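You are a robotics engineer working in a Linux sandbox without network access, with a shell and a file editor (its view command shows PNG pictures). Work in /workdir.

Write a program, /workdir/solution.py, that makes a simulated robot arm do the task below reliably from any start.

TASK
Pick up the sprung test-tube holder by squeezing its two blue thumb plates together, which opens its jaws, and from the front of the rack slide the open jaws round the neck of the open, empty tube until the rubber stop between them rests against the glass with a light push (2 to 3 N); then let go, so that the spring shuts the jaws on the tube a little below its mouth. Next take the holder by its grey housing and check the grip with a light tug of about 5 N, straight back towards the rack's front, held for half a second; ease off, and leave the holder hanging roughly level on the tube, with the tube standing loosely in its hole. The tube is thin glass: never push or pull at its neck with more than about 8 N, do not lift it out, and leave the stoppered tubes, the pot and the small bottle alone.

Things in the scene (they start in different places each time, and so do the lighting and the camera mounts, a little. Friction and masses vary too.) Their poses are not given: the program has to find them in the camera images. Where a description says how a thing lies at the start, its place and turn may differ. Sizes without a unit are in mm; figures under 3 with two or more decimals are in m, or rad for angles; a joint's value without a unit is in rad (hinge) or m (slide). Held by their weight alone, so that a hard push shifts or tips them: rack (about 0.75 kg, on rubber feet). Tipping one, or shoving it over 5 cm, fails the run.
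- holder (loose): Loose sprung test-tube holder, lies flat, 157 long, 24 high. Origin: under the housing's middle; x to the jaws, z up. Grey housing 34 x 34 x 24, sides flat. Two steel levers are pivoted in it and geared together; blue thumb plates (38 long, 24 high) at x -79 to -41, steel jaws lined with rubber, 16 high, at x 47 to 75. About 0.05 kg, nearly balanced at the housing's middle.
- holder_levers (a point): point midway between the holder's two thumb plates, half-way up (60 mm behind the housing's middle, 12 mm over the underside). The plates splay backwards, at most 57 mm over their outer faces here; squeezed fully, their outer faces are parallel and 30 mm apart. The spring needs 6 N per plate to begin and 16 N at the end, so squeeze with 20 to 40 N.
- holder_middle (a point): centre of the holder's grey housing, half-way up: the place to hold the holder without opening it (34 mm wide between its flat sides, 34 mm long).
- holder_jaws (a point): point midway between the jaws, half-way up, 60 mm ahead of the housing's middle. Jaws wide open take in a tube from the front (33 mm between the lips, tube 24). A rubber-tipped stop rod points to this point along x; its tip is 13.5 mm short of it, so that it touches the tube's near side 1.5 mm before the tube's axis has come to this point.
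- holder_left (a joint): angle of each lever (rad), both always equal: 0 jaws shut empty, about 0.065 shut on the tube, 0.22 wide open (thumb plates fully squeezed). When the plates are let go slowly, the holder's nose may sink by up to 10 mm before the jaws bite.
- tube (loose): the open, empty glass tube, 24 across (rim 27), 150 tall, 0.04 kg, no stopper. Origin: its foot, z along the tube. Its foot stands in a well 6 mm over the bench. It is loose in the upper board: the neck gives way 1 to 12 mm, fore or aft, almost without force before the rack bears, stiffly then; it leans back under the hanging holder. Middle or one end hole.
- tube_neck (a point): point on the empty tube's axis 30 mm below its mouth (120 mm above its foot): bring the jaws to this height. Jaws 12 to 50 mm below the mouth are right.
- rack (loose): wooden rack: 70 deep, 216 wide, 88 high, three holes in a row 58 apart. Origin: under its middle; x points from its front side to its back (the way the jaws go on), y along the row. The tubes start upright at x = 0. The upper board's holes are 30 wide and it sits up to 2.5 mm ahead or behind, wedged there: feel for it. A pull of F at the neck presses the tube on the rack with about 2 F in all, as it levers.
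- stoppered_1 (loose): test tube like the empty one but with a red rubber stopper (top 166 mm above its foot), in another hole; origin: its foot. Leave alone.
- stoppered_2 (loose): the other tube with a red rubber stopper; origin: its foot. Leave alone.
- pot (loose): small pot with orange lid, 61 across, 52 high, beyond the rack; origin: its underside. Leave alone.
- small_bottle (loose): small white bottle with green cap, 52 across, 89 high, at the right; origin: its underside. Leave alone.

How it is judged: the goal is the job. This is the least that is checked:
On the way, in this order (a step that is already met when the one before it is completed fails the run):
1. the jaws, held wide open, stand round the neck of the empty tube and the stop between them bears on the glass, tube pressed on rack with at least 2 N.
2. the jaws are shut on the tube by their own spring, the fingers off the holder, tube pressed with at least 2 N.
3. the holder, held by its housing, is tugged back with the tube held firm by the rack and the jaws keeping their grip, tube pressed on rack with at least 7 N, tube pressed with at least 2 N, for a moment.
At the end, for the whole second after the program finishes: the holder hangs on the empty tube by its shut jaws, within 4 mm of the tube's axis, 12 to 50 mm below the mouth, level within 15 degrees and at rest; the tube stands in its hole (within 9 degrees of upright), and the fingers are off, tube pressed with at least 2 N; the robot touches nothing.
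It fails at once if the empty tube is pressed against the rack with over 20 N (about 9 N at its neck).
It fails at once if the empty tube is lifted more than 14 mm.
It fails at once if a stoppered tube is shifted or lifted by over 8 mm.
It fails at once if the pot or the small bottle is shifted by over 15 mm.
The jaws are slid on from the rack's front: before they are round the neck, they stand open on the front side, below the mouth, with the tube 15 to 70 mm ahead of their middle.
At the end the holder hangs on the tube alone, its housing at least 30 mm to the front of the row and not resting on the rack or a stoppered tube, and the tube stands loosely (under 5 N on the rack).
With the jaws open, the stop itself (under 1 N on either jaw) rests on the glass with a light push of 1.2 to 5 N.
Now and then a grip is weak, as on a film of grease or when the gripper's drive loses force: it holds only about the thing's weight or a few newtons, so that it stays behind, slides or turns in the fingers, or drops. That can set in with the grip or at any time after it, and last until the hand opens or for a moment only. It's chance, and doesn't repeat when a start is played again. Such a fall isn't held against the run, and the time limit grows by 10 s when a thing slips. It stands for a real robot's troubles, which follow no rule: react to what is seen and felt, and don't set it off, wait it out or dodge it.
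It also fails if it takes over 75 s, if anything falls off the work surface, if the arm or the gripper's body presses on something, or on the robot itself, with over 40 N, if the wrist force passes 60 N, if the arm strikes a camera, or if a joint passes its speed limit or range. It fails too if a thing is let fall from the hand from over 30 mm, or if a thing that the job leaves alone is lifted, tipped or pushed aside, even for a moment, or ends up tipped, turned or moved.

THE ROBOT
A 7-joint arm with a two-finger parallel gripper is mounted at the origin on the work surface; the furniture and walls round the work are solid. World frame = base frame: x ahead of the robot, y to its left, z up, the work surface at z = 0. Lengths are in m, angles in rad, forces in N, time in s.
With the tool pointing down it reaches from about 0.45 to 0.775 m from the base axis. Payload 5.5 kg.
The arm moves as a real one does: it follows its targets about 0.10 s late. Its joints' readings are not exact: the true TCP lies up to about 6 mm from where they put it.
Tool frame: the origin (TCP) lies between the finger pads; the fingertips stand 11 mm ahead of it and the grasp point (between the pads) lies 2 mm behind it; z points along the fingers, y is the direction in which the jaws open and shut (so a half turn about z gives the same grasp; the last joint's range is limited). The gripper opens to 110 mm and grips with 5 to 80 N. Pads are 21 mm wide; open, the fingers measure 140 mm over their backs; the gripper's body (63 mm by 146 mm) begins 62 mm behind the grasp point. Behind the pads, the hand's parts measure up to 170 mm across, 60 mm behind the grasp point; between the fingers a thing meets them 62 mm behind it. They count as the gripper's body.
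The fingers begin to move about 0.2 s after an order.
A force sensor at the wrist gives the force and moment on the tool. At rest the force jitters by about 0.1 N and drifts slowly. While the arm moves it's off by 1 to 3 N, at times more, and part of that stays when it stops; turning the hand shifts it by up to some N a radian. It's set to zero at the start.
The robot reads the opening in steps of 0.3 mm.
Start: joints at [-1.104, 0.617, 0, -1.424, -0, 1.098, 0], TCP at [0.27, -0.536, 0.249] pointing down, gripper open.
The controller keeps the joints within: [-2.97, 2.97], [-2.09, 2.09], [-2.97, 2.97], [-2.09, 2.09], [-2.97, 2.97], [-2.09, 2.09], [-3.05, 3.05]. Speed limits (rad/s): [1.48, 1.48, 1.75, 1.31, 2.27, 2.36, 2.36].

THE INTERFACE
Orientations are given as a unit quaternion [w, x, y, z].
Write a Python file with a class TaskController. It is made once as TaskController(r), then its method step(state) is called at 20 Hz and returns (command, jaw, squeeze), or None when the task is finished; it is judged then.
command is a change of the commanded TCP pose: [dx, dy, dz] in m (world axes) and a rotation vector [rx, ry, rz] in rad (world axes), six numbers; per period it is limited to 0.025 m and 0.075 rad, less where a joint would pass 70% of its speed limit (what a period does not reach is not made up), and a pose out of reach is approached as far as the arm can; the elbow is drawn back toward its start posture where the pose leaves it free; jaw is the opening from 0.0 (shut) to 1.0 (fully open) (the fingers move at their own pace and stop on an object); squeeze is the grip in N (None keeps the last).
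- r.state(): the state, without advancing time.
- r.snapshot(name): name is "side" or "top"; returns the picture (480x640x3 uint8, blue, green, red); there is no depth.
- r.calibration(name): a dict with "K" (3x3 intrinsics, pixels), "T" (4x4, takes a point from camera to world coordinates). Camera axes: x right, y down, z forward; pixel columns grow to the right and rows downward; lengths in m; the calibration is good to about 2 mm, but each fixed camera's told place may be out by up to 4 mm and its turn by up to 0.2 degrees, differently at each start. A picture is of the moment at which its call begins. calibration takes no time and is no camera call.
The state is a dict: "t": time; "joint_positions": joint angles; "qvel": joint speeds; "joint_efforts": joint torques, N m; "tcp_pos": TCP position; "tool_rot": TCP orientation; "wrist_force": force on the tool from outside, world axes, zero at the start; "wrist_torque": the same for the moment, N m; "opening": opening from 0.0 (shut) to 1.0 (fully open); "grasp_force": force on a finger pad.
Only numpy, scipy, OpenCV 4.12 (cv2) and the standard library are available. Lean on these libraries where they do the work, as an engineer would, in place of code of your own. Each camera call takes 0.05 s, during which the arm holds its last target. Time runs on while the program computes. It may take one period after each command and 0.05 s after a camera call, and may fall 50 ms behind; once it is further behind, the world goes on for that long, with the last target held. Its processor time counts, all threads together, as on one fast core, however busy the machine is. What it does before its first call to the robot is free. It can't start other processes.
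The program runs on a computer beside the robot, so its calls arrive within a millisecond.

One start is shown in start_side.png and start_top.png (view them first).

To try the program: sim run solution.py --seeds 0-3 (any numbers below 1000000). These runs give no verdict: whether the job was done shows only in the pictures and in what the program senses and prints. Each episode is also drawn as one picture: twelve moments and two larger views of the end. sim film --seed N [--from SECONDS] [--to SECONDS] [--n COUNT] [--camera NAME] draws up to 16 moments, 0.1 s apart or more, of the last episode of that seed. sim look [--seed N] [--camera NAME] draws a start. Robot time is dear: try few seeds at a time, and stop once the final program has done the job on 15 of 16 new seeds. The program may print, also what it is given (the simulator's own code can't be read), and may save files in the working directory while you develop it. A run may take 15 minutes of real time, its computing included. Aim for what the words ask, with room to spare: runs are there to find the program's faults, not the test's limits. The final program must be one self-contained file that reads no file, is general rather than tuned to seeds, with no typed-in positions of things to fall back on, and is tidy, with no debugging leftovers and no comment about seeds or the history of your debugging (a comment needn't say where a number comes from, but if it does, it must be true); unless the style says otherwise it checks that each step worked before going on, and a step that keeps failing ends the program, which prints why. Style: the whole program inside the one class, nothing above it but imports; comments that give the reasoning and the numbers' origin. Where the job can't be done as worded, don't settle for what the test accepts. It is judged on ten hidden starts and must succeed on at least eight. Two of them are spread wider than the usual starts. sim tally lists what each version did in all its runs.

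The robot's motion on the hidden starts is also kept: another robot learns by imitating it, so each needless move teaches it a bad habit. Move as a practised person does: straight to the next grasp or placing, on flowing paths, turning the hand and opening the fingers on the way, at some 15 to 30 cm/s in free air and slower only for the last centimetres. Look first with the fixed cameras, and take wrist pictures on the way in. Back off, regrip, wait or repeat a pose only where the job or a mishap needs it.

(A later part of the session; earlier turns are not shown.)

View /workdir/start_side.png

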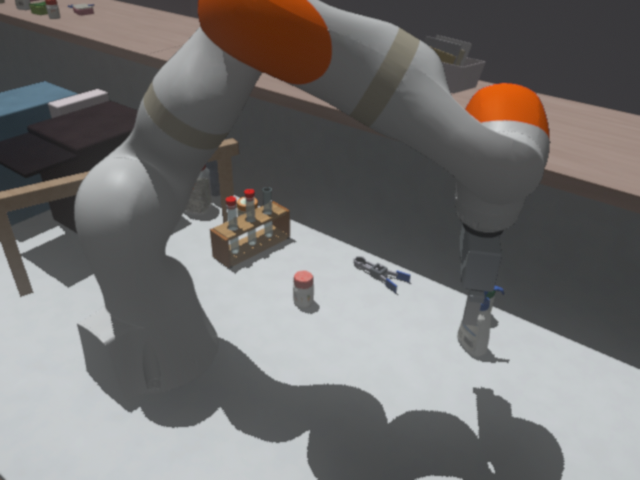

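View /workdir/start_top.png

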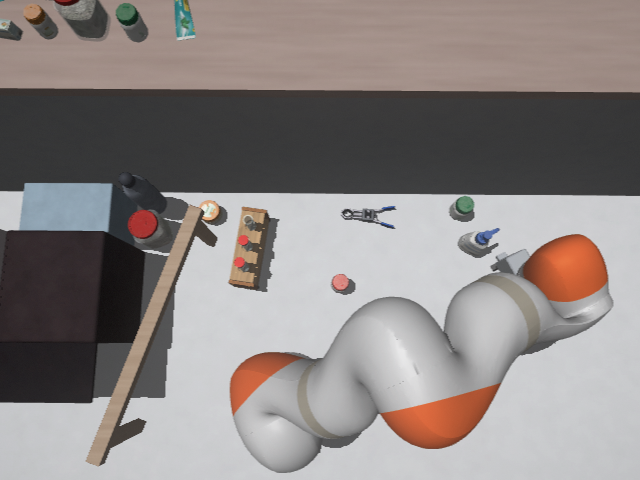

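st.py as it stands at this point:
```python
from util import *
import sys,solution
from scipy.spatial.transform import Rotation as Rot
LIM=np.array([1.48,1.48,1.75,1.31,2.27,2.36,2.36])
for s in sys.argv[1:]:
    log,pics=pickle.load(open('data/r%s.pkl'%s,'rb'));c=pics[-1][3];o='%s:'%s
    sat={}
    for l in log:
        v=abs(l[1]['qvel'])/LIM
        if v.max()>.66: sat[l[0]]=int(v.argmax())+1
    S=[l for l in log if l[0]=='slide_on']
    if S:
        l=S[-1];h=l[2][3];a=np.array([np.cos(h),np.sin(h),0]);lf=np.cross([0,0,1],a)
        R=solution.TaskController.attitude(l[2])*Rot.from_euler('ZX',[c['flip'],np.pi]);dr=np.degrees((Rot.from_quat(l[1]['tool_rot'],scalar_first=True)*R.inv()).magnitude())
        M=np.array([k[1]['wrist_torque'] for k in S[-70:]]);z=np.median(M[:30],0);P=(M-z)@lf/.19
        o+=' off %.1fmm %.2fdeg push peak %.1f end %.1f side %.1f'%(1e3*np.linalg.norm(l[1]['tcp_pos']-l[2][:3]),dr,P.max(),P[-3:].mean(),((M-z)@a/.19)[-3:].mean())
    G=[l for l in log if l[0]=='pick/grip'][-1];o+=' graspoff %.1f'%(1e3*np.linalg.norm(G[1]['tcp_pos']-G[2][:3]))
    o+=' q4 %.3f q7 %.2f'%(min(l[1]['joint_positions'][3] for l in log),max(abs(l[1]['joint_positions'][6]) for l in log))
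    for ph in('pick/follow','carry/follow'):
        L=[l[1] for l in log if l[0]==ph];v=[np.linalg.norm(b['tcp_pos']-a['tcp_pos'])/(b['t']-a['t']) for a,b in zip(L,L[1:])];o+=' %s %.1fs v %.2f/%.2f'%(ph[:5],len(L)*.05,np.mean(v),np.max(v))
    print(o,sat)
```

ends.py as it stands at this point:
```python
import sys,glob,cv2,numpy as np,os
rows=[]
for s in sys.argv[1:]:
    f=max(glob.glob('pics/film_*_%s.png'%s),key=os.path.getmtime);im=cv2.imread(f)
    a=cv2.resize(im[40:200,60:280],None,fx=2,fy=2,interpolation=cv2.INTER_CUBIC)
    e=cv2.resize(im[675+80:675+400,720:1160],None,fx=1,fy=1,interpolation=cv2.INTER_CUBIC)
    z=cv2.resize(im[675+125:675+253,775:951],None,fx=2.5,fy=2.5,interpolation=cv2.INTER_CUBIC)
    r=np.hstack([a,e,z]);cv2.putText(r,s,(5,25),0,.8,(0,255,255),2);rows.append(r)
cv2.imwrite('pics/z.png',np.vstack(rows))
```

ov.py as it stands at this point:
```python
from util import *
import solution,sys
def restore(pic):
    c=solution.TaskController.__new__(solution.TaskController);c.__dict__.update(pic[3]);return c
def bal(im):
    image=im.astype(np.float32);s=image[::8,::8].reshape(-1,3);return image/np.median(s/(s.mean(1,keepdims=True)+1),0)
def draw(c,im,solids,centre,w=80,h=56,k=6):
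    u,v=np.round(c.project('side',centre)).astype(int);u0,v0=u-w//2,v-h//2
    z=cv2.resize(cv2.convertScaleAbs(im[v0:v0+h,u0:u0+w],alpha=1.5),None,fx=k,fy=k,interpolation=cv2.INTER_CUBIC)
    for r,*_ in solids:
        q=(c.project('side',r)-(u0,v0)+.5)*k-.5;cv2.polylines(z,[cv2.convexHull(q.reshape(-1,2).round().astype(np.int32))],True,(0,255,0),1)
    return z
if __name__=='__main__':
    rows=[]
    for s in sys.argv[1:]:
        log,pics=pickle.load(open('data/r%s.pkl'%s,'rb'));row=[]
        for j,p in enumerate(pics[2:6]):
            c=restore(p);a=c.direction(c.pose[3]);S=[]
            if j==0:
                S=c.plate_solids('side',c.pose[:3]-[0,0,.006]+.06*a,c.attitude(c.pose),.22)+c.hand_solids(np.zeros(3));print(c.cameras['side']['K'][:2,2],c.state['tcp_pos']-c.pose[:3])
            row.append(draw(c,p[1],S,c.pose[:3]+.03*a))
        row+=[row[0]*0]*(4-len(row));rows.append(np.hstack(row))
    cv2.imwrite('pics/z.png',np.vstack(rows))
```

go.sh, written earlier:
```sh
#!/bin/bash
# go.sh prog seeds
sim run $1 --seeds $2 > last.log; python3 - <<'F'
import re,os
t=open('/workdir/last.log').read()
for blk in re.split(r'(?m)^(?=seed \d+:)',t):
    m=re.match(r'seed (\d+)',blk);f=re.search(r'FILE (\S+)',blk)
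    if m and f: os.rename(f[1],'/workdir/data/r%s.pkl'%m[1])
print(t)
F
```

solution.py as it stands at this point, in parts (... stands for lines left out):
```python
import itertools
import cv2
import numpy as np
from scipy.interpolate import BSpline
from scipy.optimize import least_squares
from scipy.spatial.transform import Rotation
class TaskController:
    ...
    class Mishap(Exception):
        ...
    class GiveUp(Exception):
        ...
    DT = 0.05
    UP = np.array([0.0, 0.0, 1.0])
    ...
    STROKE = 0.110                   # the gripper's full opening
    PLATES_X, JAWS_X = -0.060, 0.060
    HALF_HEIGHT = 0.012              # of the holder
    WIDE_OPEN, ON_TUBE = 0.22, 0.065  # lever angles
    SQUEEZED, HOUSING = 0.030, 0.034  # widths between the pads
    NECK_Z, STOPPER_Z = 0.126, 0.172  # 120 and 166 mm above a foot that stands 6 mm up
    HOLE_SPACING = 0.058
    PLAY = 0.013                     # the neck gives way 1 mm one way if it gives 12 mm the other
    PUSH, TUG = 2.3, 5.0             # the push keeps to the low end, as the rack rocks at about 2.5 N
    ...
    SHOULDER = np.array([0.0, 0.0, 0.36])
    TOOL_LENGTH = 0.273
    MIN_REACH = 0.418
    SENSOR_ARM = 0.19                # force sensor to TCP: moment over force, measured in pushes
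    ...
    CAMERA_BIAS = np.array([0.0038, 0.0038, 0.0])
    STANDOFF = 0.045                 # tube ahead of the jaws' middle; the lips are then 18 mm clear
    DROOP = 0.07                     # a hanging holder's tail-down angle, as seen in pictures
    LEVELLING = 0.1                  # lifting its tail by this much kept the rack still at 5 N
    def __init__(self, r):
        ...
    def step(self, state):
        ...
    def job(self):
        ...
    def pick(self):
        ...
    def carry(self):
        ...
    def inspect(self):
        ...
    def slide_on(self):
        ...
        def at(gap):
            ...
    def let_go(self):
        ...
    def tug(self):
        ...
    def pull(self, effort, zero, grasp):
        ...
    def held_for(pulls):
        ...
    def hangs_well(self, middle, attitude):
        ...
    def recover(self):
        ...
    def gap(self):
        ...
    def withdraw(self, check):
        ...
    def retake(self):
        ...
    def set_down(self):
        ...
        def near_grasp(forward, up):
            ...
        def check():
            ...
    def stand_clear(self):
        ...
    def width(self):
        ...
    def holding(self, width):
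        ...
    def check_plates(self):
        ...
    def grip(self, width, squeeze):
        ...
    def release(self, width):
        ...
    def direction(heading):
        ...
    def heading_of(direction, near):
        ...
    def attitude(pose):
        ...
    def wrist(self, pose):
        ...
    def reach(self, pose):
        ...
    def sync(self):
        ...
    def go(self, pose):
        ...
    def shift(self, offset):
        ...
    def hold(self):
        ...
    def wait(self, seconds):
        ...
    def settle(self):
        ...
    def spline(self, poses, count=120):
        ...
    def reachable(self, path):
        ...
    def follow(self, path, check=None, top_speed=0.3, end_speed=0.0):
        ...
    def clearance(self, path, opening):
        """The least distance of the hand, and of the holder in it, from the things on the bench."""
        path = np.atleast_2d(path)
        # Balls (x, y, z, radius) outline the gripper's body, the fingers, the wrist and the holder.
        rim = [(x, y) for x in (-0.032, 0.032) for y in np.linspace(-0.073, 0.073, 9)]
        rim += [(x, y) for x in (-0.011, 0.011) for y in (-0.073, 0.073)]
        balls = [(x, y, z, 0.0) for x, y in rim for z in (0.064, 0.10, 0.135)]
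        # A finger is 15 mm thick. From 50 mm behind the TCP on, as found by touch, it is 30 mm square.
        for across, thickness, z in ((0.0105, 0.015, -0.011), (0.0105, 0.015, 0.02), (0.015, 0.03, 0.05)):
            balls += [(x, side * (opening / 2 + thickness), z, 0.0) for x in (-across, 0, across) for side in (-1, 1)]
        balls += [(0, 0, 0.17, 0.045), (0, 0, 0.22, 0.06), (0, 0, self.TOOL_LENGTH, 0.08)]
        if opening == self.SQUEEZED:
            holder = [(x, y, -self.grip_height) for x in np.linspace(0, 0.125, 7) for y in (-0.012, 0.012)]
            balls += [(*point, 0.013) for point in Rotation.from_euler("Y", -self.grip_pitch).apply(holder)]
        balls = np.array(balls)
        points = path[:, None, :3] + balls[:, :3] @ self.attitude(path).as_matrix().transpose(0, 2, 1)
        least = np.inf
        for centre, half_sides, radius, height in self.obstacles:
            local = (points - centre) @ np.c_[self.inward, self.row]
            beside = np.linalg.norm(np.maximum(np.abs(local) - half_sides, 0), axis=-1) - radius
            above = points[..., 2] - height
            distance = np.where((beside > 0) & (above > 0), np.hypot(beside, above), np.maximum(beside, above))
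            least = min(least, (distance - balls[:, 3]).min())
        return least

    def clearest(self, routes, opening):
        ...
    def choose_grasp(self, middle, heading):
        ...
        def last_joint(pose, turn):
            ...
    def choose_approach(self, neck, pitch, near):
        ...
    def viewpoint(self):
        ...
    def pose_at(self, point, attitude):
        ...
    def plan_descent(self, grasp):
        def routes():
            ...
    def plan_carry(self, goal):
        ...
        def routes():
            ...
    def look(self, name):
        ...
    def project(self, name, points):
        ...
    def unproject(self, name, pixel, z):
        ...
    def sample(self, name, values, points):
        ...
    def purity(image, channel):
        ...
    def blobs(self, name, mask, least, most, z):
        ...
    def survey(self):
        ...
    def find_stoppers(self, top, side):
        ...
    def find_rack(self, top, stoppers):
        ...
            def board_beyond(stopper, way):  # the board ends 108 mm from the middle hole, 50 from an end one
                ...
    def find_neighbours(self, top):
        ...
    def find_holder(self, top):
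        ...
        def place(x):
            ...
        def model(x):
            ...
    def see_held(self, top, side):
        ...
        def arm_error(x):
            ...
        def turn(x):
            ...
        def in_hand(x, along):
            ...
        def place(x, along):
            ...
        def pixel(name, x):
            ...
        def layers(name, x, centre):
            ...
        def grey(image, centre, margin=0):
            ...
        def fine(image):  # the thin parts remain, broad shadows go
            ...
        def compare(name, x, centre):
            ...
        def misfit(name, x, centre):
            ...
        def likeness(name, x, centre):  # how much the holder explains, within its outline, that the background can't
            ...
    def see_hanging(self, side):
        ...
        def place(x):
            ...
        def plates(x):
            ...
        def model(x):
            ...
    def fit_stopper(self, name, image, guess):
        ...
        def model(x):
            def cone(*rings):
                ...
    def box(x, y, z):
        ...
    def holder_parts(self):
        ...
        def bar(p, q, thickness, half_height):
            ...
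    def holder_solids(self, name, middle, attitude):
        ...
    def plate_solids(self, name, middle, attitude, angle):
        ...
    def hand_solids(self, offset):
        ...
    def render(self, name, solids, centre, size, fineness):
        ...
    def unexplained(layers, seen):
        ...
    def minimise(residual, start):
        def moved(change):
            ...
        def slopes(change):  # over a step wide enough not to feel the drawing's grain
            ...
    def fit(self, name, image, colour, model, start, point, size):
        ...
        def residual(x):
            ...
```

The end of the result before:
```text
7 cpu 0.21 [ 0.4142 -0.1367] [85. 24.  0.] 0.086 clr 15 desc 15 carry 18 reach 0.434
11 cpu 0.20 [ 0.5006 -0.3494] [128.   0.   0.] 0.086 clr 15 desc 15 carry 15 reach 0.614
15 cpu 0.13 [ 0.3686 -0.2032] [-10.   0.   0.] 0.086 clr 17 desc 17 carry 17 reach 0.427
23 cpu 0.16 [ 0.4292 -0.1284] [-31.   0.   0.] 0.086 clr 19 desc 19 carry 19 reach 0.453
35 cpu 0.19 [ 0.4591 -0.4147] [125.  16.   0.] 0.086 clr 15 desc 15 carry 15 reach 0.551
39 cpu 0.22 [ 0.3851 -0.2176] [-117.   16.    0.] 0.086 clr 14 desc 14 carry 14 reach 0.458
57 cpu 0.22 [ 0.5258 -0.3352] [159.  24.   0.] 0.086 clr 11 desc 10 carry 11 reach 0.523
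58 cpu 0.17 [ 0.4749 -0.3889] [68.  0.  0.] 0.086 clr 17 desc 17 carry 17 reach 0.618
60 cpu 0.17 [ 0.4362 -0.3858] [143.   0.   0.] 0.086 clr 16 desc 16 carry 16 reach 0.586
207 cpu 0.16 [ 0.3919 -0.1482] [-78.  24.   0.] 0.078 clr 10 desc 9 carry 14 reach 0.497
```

```bash
cd /workdir && ./go.sh dev.py 207-207 | grep -v FILE; ./go.sh dev.py 204-205 | grep -v FILE; python3 st.py 207 204 205; python3 ends.py 207
```

```text
seed 207: ran (20.72 s, 0.12 s of it while the program computed)
  peaks (forces smoothed over 0.04 s; joint_speed as a share of its limit): {'wrist_N': 6.4, 'joint_speed': 0.53}
  printed:
    held True err [-2.683 -0.79 ] yaw/pitch [4.5 1. ]
    hang dz 1.3 yaw -2.5 blue 207 lean 7.1
    hang dz 3.2 yaw -5.5 blue 214 lean 7.1
    19.4 s: done; tugged with 4.6 N
seed 207 drawn, picture: /workdir/pics/film_124_207.png
1 run

seed 204: ran (16.81 s, 0.06 s of it while the program computed)
  peaks (forces smoothed over 0.04 s; joint_speed as a share of its limit): {'wrist_N': 6.73, 'joint_speed': 0.57}
  printed:
    held True err [ 0.672 -1.022] yaw/pitch [ 0.1 -0.6]
    hang dz -4.0 yaw -0.6 blue 179 lean 3.4
    hang dz -3.5 yaw -2.7 blue 179 lean 3.4
    15.5 s: done; tugged with 4.6 N
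seed 205: ran (17.9 s, 0.2 s of it while the program computed)
  peaks (forces smoothed over 0.04 s; joint_speed as a share of its limit): {'wrist_N': 7.06, 'joint_speed': 0.55}
  printed:
    held True err [-1.915  1.73 ] yaw/pitch [ 0.9 -0.4]
    hang dz 1.1 yaw 3.8 blue 179 lean 3.4
    hang dz 1.5 yaw 0.5 blue 182 lean 3.4
    16.6 s: done; tugged with 4.6 N
seed 204 drawn, picture: /workdir/pics/film_126_204.png
seed 205 drawn, picture: /workdir/pics/film_126_205.png
2 run

207: off 0.2mm 0.02deg push peak 2.4 end 2.3 side -0.2 graspoff 0.0 q4 -1.958 q7 2.06 pick/ 2.4s v 0.21/0.27 carry 3.9s v 0.04/0.21 {}
204: off 0.1mm 0.01deg push peak 2.5 end 2.3 side 0.0 graspoff 0.0 q4 -2.079 q7 1.94 pick/ 2.4s v 0.23/0.29 carry 2.4s v 0.10/0.25 {}
205: off 0.1mm 0.02deg push peak 2.4 end 2.1 side -0.0 graspoff 0.0 q4 -2.079 q7 1.58 pick/ 2.4s v 0.24/0.30 carry 3.1s v 0.06/0.22 {}
```

```bash
cd /workdir && python3 - <<'F'
import pickle,glob,numpy as np
for f in sorted(glob.glob('data/r*.pkl')):
    log,pics=pickle.load(open(f,'rb'))
    T=[l[1] for l in log if l[0]=='tug' and l[3]==0 and l[1]['opening']<.4]
    if not T: continue
    g=np.array([t['grasp_force'] for t in T]);w=np.array([t['opening']*110 for t in T])
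    print(f,'g %.0f-%.0f w %.1f-%.1f'%(g.min(),g.max(),w.min(),w.max()))
    if g.min()<42: print([(round(t['t'],2),round(t['grasp_force']),round(t['opening']*110,1)) for t in T[:30]])
F
sim film --seed 207 --from 1.8 --to 4.0 --n 8 --camera side; sim tally | tail -15
```

View /workdir/pics/film_124_207.png

```text
data/r10.pkl g 69-69 w 33.5-33.5
data/r100.pkl g 70-70 w 33.5-33.5
data/r101.pkl g 70-70 w 33.5-33.5
data/r102.pkl g 70-70 w 33.5-33.5
data/r103.pkl g 70-70 w 33.5-33.5
data/r104.pkl g 69-69 w 33.5-33.5
data/r105.pkl g 70-70 w 33.5-33.5
data/r106.pkl g 70-70 w 33.5-33.5
data/r11.pkl g 70-70 w 33.5-33.5
data/r12.pkl g 70-70 w 33.5-33.5
data/r14.pkl g 70-70 w 33.5-33.5
data/r18.pkl g 68-68 w 33.8-33.8
data/r20.pkl g 11-70 w 33.5-33.8
[(18.14, 70, 33.5), (18.19, 70, 33.5), (18.24, 70, 33.5), (18.29, 70, 33.5), (18.34, 70, 33.5), (18.39, 70, 33.5), (18.44, 52, 33.5), (18.49, 14, 33.8), (18.54, 11, 33.8), (18.59, 11, 33.8), (18.64, 11, 33.8), (18.69, 11, 33.8), (18.74, 11, 33.8), (18.79, 11, 33.8), (18.84, 11, 33.8), (18.89, 11, 33.8), (18.94, 11, 33.8), (18.99, 11, 33.8), (19.04, 11, 33.8), (19.09, 11, 33.8), (20.84, 70, 33.5), (20.89, 70, 33.5), (20.94, 70, 33.5), (20.99, 70, 33.5), (21.04, 70, 33.5), (21.09, 70, 33.5), (21.14, 70, 33.5), (21.19, 70, 33.5), (21.24, 70, 33.5), (21.29, 70, 33.5)]
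data/r204.pkl g 70-70 w 33.5-33.5
data/r205.pkl g 70-70 w 33.5-33.5
data/r207.pkl g 70-70 w 33.5-33.5
data/r29.pkl g 69-69 w 33.5-33.5
data/r3.pkl g 48-48 w 34.5-34.5
data/r35.pkl g 69-69 w 33.5-33.5
data/r39.pkl g 70-70 w 33.5-33.5
data/r4.pkl g 50-50 w 33.8-33.8
data/r41.pkl g 70-70 w 33.5-33.5
data/r5.pkl g 70-70 w 33.5-33.5
data/r53.pkl g 70-70 w 33.5-33.5
data/r57.pkl g 69-69 w 33.5-33.5
data/r6.pkl g 69-69 w 33.5-33.5
data/r7.pkl g 70-70 w 33.5-33.5
data/r8.pkl g 70-70 w 33.5-33.5
data/r9.pkl g 70-70 w 33.5-33.5
picture: /workdir/pics/part_2_207.png
versions 1-8: 86 runs
version 9, dl.py: 2 runs, on seeds 5-6; peak wrist force 7 N, highest fall 1 mm, largest shift of a thing to be left alone 0 mm
version 10, dl.py: 2 runs, on seeds 5-6; peak wrist force 7 N, highest fall 1 mm, largest shift of a thing to be left alone 0 mm
version 11, dev.py: 8 runs, on seeds 18,20,29,35,39,41,53,57; peak wrist force 7 N, highest fall 1 mm, largest shift of a thing to be left alone 1 mm
version 12, inj.py: 1 runs, on seeds 41; peak wrist force 7 N, highest fall 1 mm, largest shift of a thing to be left alone 0 mm
version 13, inj.py: 1 runs, on seeds 20; peak wrist force 7 N, highest fall 20 mm, largest shift of a thing to be left alone 0 mm
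version 14, inj.py: 1 runs, on seeds 12; peak wrist force 7 N, highest fall 1 mm, largest shift of a thing to be left alone 0 mm
version 15, inj.py: 1 runs, on seeds 14; peak wrist force 7 N, highest fall 18 mm, largest shift of a thing to be left alone 0 mm
version 16, dev.py: 13 runs, on seeds 57,100-106,204-205,207; peak wrist force 67 N, highest fall 1 mm, largest shift of a thing to be left alone 2 mm
version 17, solution.py: 8 runs, on seeds 200-207; peak wrist force 67 N, highest fall 1 mm, largest shift of a thing to be left alone 0 mm
version 18, dev_c.py: 1 runs, on seeds 207; peak wrist force 67 N, highest fall 0 mm, largest shift of a thing to be left alone 0 mm
version 19, probe.py: 1 runs, on seeds 207; peak wrist force 6 N, highest fall 0 mm, largest shift of a thing to be left alone 0 mm
version 20, probe2.py: 1 runs, on seeds 207; peak wrist force 3 N, highest fall 0 mm, largest shift of a thing to be left alone 0 mm
The program as it stands hasn't run.
```

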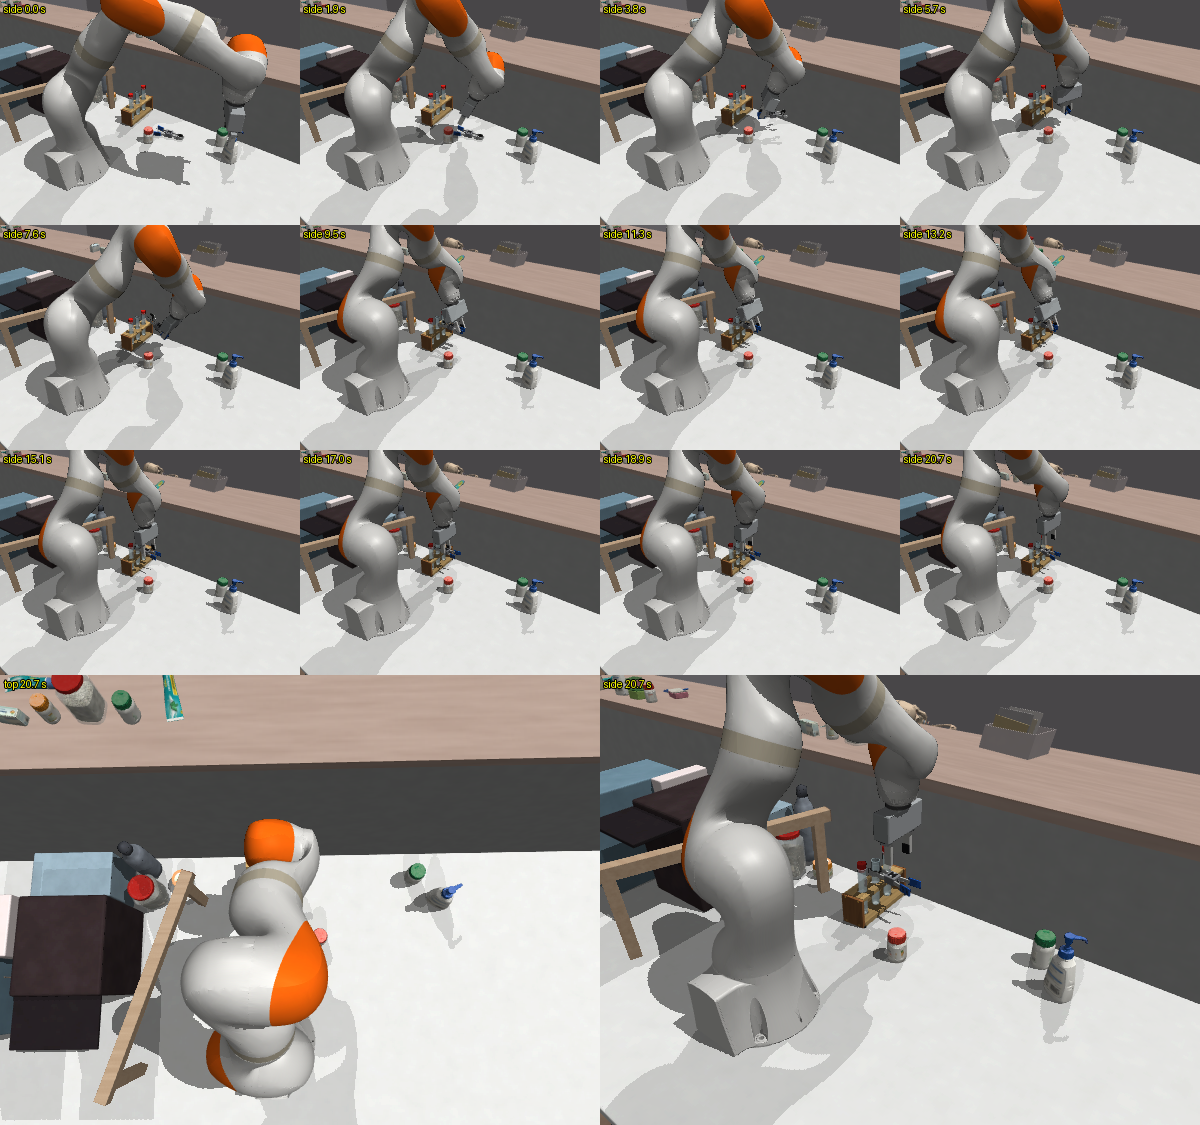

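```bash
cd /workdir && python3 - <<'F'
s=open('solution.py').read()
def rep(a,b):
    global s
    assert s.count(a)==1,a
    s=s.replace(a,b)
rep('''        """The least distance of the hand, and of the holder in it, from the things on the bench."""
''','''        """The least distance from the things on the bench; squeezed fingers carry the holder."""
''')
open('solution.py','w').write(s)
F
python3 -m pyflakes solution.py; awk 'length>122' solution.py; grep -n -i -e seed -e debug solution.py; sed -n '/def clearance/,/def choose_approach/p' solution.py; sim run solution.py --seeds 300-303 | grep -v -e drawn -e printed; python3 ends.py 300 301 302 303
```

View /workdir/pics/z.png

```text
            landing = [np.r_[self.pose[:2], 0.17, self.pose[3:]], near_grasp(0.07, 0.16), near_grasp(0.05, 0.13)] + landing
    def clearance(self, path, opening):
        """The least distance from the things on the bench; squeezed fingers carry the holder."""
        path = np.atleast_2d(path)
        # Balls (x, y, z, radius) outline the gripper's body, the fingers, the wrist and the holder.
        rim = [(x, y) for x in (-0.032, 0.032) for y in np.linspace(-0.073, 0.073, 9)]
        rim += [(x, y) for x in (-0.011, 0.011) for y in (-0.073, 0.073)]
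        balls = [(x, y, z, 0.0) for x, y in rim for z in (0.064, 0.10, 0.135)]
        # A finger is 15 mm thick. From 50 mm behind the TCP on, as found by touch, it is 30 mm square.
        for across, thickness, z in ((0.0105, 0.015, -0.011), (0.0105, 0.015, 0.02), (0.015, 0.03, 0.05)):
            balls += [(x, side * (opening / 2 + thickness), z, 0.0) for x in (-across, 0, across) for side in (-1, 1)]
        balls += [(0, 0, 0.17, 0.045), (0, 0, 0.22, 0.06), (0, 0, self.TOOL_LENGTH, 0.08)]
        if opening == self.SQUEEZED:
            holder = [(x, y, -self.grip_height) for x in np.linspace(0, 0.125, 7) for y in (-0.012, 0.012)]
            balls += [(*point, 0.013) for point in Rotation.from_euler("Y", -self.grip_pitch).apply(holder)]
        balls = np.array(balls)
        points = path[:, None, :3] + balls[:, :3] @ self.attitude(path).as_matrix().transpose(0, 2, 1)
        least = np.inf
        for centre, half_sides, radius, height in self.obstacles:
            local = (points - centre) @ np.c_[self.inward, self.row]
            beside = np.linalg.norm(np.maximum(np.abs(local) - half_sides, 0), axis=-1) - radius
            above = points[..., 2] - height
            distance = np.where((beside > 0) & (above > 0), np.hypot(beside, above), np.maximum(beside, above))
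            least = min(least, (distance - balls[:, 3]).min())
        return least

    def clearest(self, routes, opening):
        """The first route with 25 mm of room (or as much as its ends have), else the roomiest."""
        tried = []
        for route in routes:
            path = self.spline(route, 40)
            tried.append((self.clearance(path, opening), route))
            if tried[-1][0] >= min(0.025, self.clearance(path[[0, -1]], opening) - 0.002):
                return self.spline(route)
        return self.spline(max(tried, key=lambda pair: pair[0])[1])

    def choose_grasp(self, middle, heading):
        """The grasp on the plates: upright, unless a neighbour or the arm's reach asks for a tilt."""
        # The swinging levers move the holder 3 mm forward in the pads as they are squeezed.
        spot = middle + (self.PLATES_X + 0.003) * self.direction(heading)
        options = []
        # The two openings leave 12 and 8 mm of room beside each splayed plate.
        for opening, pitch, roll in itertools.product(
                (0.086, 0.078), np.radians([0, 8, -8, 16, -16, 24, -24]), np.radians([0, 4, -4, 8, -8])):
            # The fingertips' lowest corner stays 7 mm up, more than the arm's error.
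            height = 0.007 + 0.011 * np.cos(pitch) + 0.0105 * abs(np.sin(pitch)) + 0.04 * abs(np.sin(roll))
            pose = np.r_[spot[:2], height, heading, pitch, roll]
            # Pitch is cheap, whereas roll twists the holder against the bench. Room matters most:
            # the arm is too stiff and too late to be stopped once it has struck something.
            cost = (abs(pitch) + 6 * abs(roll) + 100 * (0.086 - opening)
                    + (max(0.016 - self.clearance(pose, opening), 0) / 0.006) ** 2
                    + 400 * max(self.MIN_REACH - self.reach(pose), 0))
            options.append((cost, pose, opening))
            if cost == 0:
                break
        _, grasp, self.opening = min(options, key=lambda option: option[0])
        if self.clearance(grasp, self.opening) < 0:
            raise self.GiveUp("the holder lies too close to something to be picked up")
        self.standoff = self.choose_approach(self.neck, grasp[4], grasp[3])

        # Of the half and whole turns that keep the last joint in range, take the least turning.
        def last_joint(pose, turn):
            wrist = self.wrist(pose)
            return np.arctan2(wrist[1], wrist[0]) + np.pi - turn

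        now, turns = self.pose[3] + self.flip, []
        for halves, wholes in itertools.product(range(-3, 4), range(-2, 3)):
            at_grasp, at_rack = grasp[3] + halves * np.pi, self.standoff[3] + (halves + 2 * wholes) * np.pi
            if max(abs(last_joint(grasp, at_grasp)), abs(last_joint(self.standoff, at_rack))) < 2.75:
                turns.append((abs(at_grasp - now) + 1.5 * abs(at_rack - at_grasp), halves, wholes))
        _, halves, wholes = min(turns)
        self.flip = halves * np.pi
        self.pose[3] = now - self.flip
        self.standoff[3] += 2 * np.pi * wholes
        return grasp

    def choose_approach(self, neck, pitch, near):
seed 300: ran (17.68 s, 0.18 s of it while the program computed)
  peaks (forces smoothed over 0.04 s; joint_speed as a share of its limit): {'wrist_N': 6.52, 'joint_speed': 0.51}
    16.3 s: done; tugged with 4.6 N
seed 301: ran (18.6 s, 0.2 s of it while the program computed)
  peaks (forces smoothed over 0.04 s; joint_speed as a share of its limit): {'wrist_N': 6.84, 'joint_speed': 0.38}
    17.2 s: done; tugged with 4.6 N
seed 302: ran (18.43 s, 0.18 s of it while the program computed)
  peaks (forces smoothed over 0.04 s; joint_speed as a share of its limit): {'wrist_N': 6.47, 'joint_speed': 0.48}
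    17.1 s: done; tugged with 4.7 N
seed 303: ran (16.32 s, 0.12 s of it while the program computed)
  peaks (forces smoothed over 0.04 s; joint_speed as a share of its limit): {'wrist_N': 6.76, 'joint_speed': 0.47}
    15.0 s: done; tugged with 4.7 N
4 run
```

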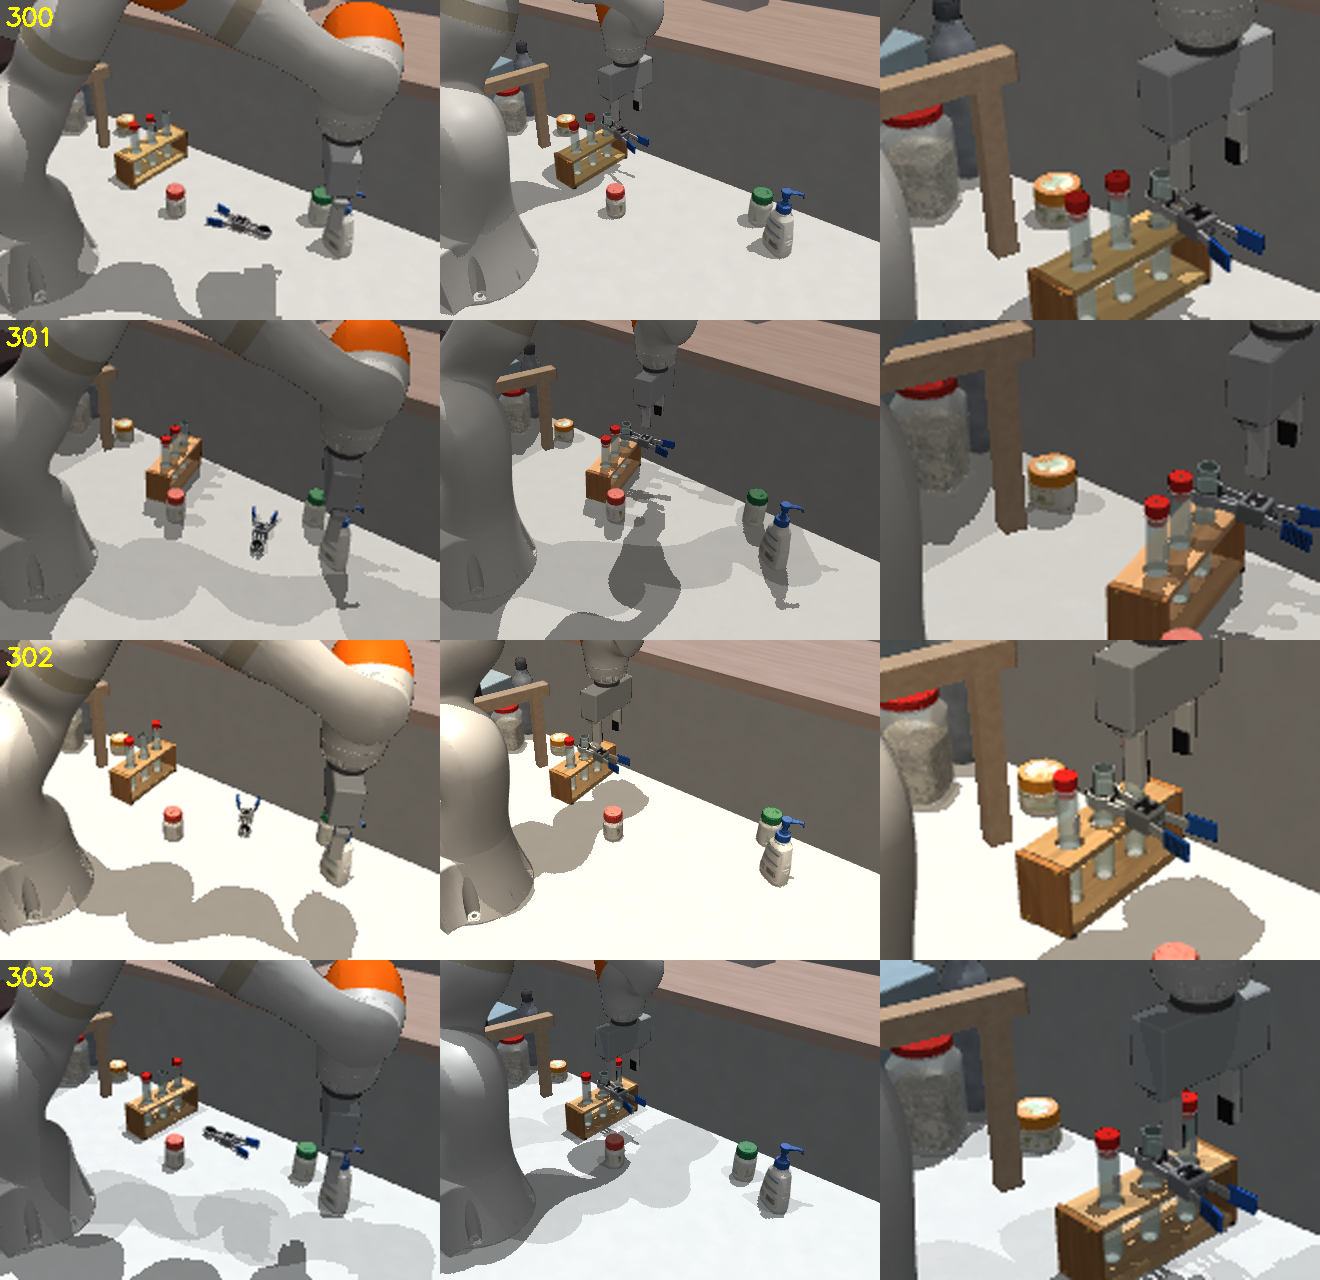

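```bash
cd /workdir && sim run solution.py --seeds 304-307 | grep -v -e drawn -e printed; python3 ends.py 304 305 306 307
```

View /workdir/pics/z.png

```text
seed 304: ran (18.23 s, 0.18 s of it while the program computed)
  peaks (forces smoothed over 0.04 s; joint_speed as a share of its limit): {'wrist_N': 7.03, 'joint_speed': 0.51}
    16.9 s: done; tugged with 4.6 N
seed 305: ran (29.17 s, 0.12 s of it while the program computed)
  peaks (forces smoothed over 0.04 s; joint_speed as a share of its limit): {'wrist_N': 6.67, 'joint_speed': 0.44}
    15.7 s: tug: the tug reached only 0.0 N
    20.4 s: tug: the tug reached only 3.9 N
    22.9 s: tug: the tug reached only 0.0 N
    27.9 s: tug: the tug reached only 3.8 N
    27.9 s: giving up: tug keeps failing
seed 306: ran (17.98 s, 0.13 s of it while the program computed)
  peaks (forces smoothed over 0.04 s; joint_speed as a share of its limit): {'wrist_N': 6.42, 'joint_speed': 0.56}
    16.6 s: done; tugged with 4.6 N
seed 307: ran (16.87 s, 0.22 s of it while the program computed)
  peaks (forces smoothed over 0.04 s; joint_speed as a share of its limit): {'wrist_N': 6.85, 'joint_speed': 0.42}
    15.5 s: done; tugged with 4.6 N
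4 run
```

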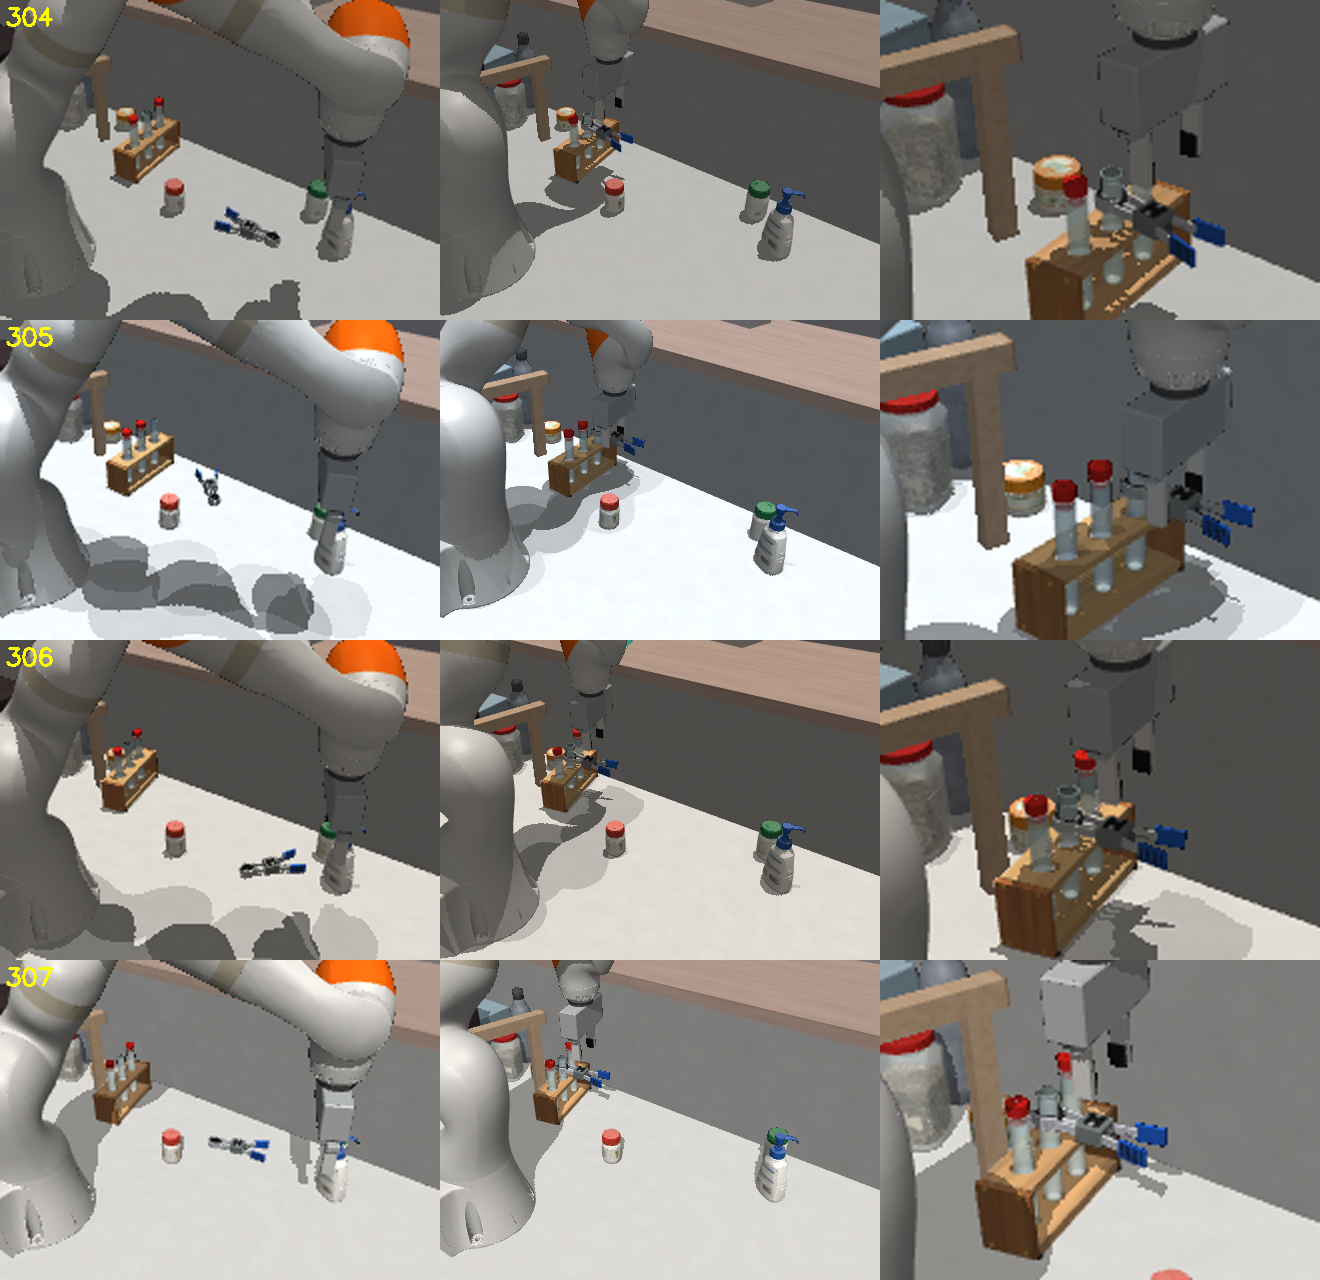

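```bash
cd /workdir && cat tg.py; sed 's/shot=False/shot=True/' dev.py > dev_s.py; ./go.sh dev_s.py 305-305 | grep -v FILE; python3 tg.py 305; sim tally | tail -3
```

```text
from util import *
import sys
for s in sys.argv[1:]:
    log,pics=pickle.load(open('data/r%s.pkl'%s,'rb'));c=pics[-1][3];B=np.array([c['inward'],c['row'],[0,0,1]])
    z=[l for l in log if l[0]=='tug/wait'][-1];print('seed',s)
    for l in [l for l in log if l[0]=='tug'][::4]:
        F=B@(l[1]['wrist_force']-z[1]['wrist_force']);M=B@(l[1]['wrist_torque']-z[1]['wrist_torque'])
        print('%.2f'%l[1]['t'],(B@(l[1]['tcp_pos']-z[2][:3])*1e3).round(1),'tilt %.1f'%np.degrees(l[2][4]),F.round(1),M.round(2),'C %.2f'%(M[1]+.19*F[0]+.06*F[2]))
seed 305: ran (20.33 s, 0.13 s of it while the program computed)
  peaks (forces smoothed over 0.04 s; joint_speed as a share of its limit): {'wrist_N': 5.83, 'joint_speed': 0.44}
  printed:
    held True err [0.096 0.18 ] yaw/pitch [0.7 0.1]
    hang dz -1.0 yaw 0.2 blue 217 lean 7.7
    TUG n 51 F [4.6 0.  4.1] sd [0.1 0.1 0.2] max [5.  0.7 4.3] travel [-2.2  0.2  4.7] stoppers u px [0.4  0.34]
    hang dz -2.0 yaw -0.1 blue 225 lean 7.7
    19.0 s: done; tugged with 4.5 N
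seed 305 drawn, picture: /workdir/pics/film_135_305.png
1 run

seed 305
14.13 [-0.1  0.   0. ] tilt 0.0 [-0.4  0.2  0. ] [ 0.01  0.02 -0.01] C -0.06
14.53 [-0.  0.  0.] tilt 0.1 [-1.   0.3  0.3] [0.03 0.06 0.  ] C -0.11
14.73 [-0.2  0.   0.3] tilt 1.3 [ 0.2  0.2 -0.2] [ 0.02 -0.26  0.01] C -0.23
14.93 [-0.4  0.   1.6] tilt 3.4 [3.1 0.4 1.2] [ 0.   -0.84  0.  ] C -0.18
15.13 [-0.1 -0.   3.4] tilt 5.2 [2.4 0.7 2.7] [-0.  -0.9  0. ] C -0.28
15.33 [-0.1 -0.   4.7] tilt 5.7 [3.5 0.  2.8] [ 0.01 -1.11  0.01] C -0.28
15.53 [-0.4 -0.   4.9] tilt 5.7 [3.7 0.1 3.8] [-0.01 -1.25  0.  ] C -0.31
15.73 [-0.6 -0.   4.8] tilt 5.7 [3.7 0.2 4.2] [-0.02 -1.27  0.  ] C -0.32
15.93 [-0.8 -0.   4.8] tilt 5.7 [3.4 0.1 3.8] [-0.03 -1.27 -0.01] C -0.38
16.13 [-1.   0.   4.8] tilt 5.7 [4.  0.2 4.1] [-0.02 -1.28  0.  ] C -0.28
16.33 [-1.2  0.   4.8] tilt 5.7 [4.  0.1 4. ] [-0.03 -1.27 -0.  ] C -0.28
16.53 [-1.4  0.   4.8] tilt 5.7 [ 3.9 -0.1  3.9] [-0.05 -1.26 -0.  ] C -0.29
16.73 [-1.5  0.   4.8] tilt 5.7 [3.9 0.  4.1] [-0.03 -1.28  0.  ] C -0.30
16.93 [-1.7  0.   4.8] tilt 5.7 [3.8 0.3 4. ] [-0.01 -1.26  0.  ] C -0.30
17.18 [-1.8  0.1  4.8] tilt 4.8 [4.3 0.6 4.1] [-0.01 -1.27  0.01] C -0.20
17.38 [-1.6  0.1  3.1] tilt 2.2 [0.6 0.1 4.8] [-0.04 -0.47 -0.  ] C -0.06
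17.58 [-1.9  0.1  0.6] tilt 0.1 [-0.2 -0.3  2.5] [-0.05 -0.23 -0.01] C -0.11
17.78 [-2.   0.1 -0.6] tilt 0.0 [-0.1  0.3  1.3] [-0.03  0.12  0.  ] C 0.17
version 20, probe2.py: 1 runs, on seeds 207; peak wrist force 3 N, highest fall 0 mm, largest shift of a thing to be left alone 0 mm
version 21, solution.py as it stands: 8 runs, on seeds 300-307; peak wrist force 7 N, highest fall 1 mm, largest shift of a thing to be left alone 8 mm
version 22, dev_s.py: 1 runs, on seeds 305; peak wrist force 6 N, highest fall 1 mm, largest shift of a thing to be left alone 2 mm
```

```bash
cd /workdir && export OMP_NUM_THREADS=1 OPENBLAS_NUM_THREADS=1; cat > sl.py <<'F'
from ov import *
import glob
for s in sys.argv[1:]:
    log,pics=pickle.load(open('data/r%s.pkl'%s,'rb'));c=restore(pics[-1]);c.backdrop={'top':bal(pics[0][1]),'side':bal(pics[1][1])};o=s
    def st(im):
        r=[]
        for ob in c.obstacles[2:4]:
            r.append(c.project('side',c.fit_stopper('side',im,ob[0]))[0])
        return np.array(r)
    p=c.obstacles[2][0];k=(c.project('side',p-.001*c.inward)-c.project('side',p))[0];u0=st(c.backdrop['side'])
    for q in pics[3:]:
        if q[0]=='side':o+=' | %s %s'%(q[2][:9],((st(bal(q[1]))-u0)/k).round(1))
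    B=np.array([c.inward,c.row,[0,0,1]]);z=[l for l in log if l[0]=='tug/wait'][-1];T=[l for l in log if l[0]=='tug' and l[1]['t']>z[1]['t']]
    x=np.array([(l[1]['tcp_pos']-z[2][:3])@c.inward*1e3 for l in T]);M=np.array([(l[1]['wrist_torque']-z[1]['wrist_torque'])@c.row for l in T])
    print(o,'| n',len(T),'travel min %.1f end %.1f M %.2f'%(x.min(),x[-1],M.min()))
F
python3 sl.py 5 6 7 8 9 10 11 18 29 35 39 53 57 100 101 102 103 104 105 106 204 205 207 305; sim tally | head -3; sim tally --help
```

```text
5 | inspect/l [ 0.2 -0. ] | let_go/lo [ 0.3 -0.1] | tug/pull/ [0.7 0.1] | tug/look [0.2 0. ] | n 41 travel min -0.4 end -0.4 M -1.56
6 | inspect/l [ 0.1 -0. ] | let_go/lo [-0.2 -0.3] | tug/pull/ [ 0.8 -0.1] | tug/look [0.3 0.4] | n 46 travel min -0.1 end -0.0 M -1.48
7 | inspect/l [0.2 0.1] | let_go/lo [5.6 0.1] | tug/pull/ [0.  3.2] | tug/look [ 1.  -0.1] | n 53 travel min -2.6 end 0.2 M -1.32
8 | inspect/l [0.1 0.2] | let_go/lo [0.  0.2] | tug/pull/ [4.7 2.5] | tug/look [ 0.  -0.3] | n 60 travel min -2.9 end 0.0 M -1.33
9 | inspect/l [0. 0.] | let_go/lo [0.6 0.2] | tug/pull/ [6.5 6.2] | tug/look [-1.1 -0.8] | n 91 travel min -4.7 end 0.1 M -1.31
10 | inspect/l [-0. -0.] | let_go/lo [-16.2  -0.6] | tug/pull/ [-0.7  6.9] | tug/look [ 3. -0.] | n 100 travel min -6.4 end -0.8 M -1.22
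11 | inspect/l [0.1 0.1] | let_go/lo [-4.3  0.1] | tug/pull/ [-0.2  5.7] | tug/look [0.2 0.1] | n 100 travel min -6.1 end -1.2 M -1.26
18 | inspect/l [-0.   0.1] | let_go/lo [13.1  0.9] | tug/pull/ [-0.   3.6] | tug/look [2.5 0.2] | n 74 travel min -3.4 end -0.8 M -1.47
29 | inspect/l [0.  0.1] | let_go/lo [-0.4  0.1] | tug/pull/ [ 0.8 -0.1] | tug/look [3.4 0.1] | n 49 travel min -0.5 end -0.2 M -1.60
35 | inspect/l [-0.1  0.2] | let_go/lo [-0.5 -0.7] | tug/pull/ [0.4 0.9] | tug/look [-0.1  0.2] | n 45 travel min -0.9 end -0.6 M -1.43
39 | inspect/l [ 0.1 -0. ] | let_go/lo [-1.5 -0.2] | tug/pull/ [3.6 3.8] | tug/look [-1.6  2.2] | n 67 travel min -3.2 end -2.0 M -1.43
53 | inspect/l [0.3 0.1] | let_go/lo [-0.4 -0.3] | tug/pull/ [2.6 1.9] | tug/look [0.7 1.5] | n 60 travel min -1.9 end -1.9 M -1.45
57 | inspect/l [0.1 0.1] | let_go/lo [0.2 0.4] | tug/look [2.9 3.1] | n 70 travel min -3.3 end -3.3 M -1.46
100 | inspect/l [0.  0.3] | let_go/lo [0.4 0.3] | tug/look [0.  0.2] | n 50 travel min -0.7 end -0.7 M -1.44
101 | inspect/l [0.1 0.1] | let_go/lo [ 1.3 -0.3] | tug/look [-1.2  0.3] | n 69 travel min -2.7 end -1.0 M -1.40
102 | inspect/l [0.  0.5] | let_go/lo [-6.1  1. ] | tug/look [3.5 0.2] | n 53 travel min -1.0 end -0.2 M -1.40
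103 | inspect/l [0.1 0.1] | let_go/lo [0.2 0.2] | tug/look [-0.5  0.2] | n 45 travel min -0.2 end -0.2 M -1.60
104 | inspect/l [0.1 0.1] | let_go/lo [0.4 0.1] | tug/look [-0.5  0.1] | n 45 travel min -0.7 end -0.7 M -1.49
105 | inspect/l [0.2 0.3] | let_go/lo [1.  0.8] | tug/look [-8.9  0.3] | n 44 travel min -0.3 end -0.2 M -1.47
106 | inspect/l [ 0. -0.] | let_go/lo [-0.   0.2] | tug/look [-0.  0.] | n 46 travel min -0.1 end -0.1 M -1.46
204 | inspect/l [0.  0.1] | let_go/lo [18.8  0.3] | tug/look [-0.   0.3] | n 43 travel min -0.2 end -0.2 M -1.53
205 | inspect/l [-0.1  0. ] | let_go/lo [ 0.7 -0.1] | tug/look [2.2 0.2] | n 47 travel min -0.3 end -0.1 M -1.46
207 | inspect/l [0.1 0.1] | let_go/lo [ 8.6 -0.4] | tug/look [ 5.7 -0.3] | n 45 travel min -0.2 end -0.1 M -1.47
305 | inspect/l [0. 0.] | let_go/lo [ 0.9 -0.1] | tug/pull/ [1.5 0.9] | tug/look [1.3 1.3] | n 70 travel min -2.1 end -1.8 M -1.38
versions 1-10: 90 runs
version 11, dev.py: 8 runs, on seeds 18,20,29,35,39,41,53,57; peak wrist force 7 N, highest fall 1 mm, largest shift of a thing to be left alone 1 mm
version 12, inj.py: 1 runs, on seeds 41; peak wrist force 7 N, highest fall 1 mm, largest shift of a thing to be left alone 0 mm
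usage: sim tally [-h] [program]

positional arguments:
  program

options:
  -h, --help  show this help message and exit
```

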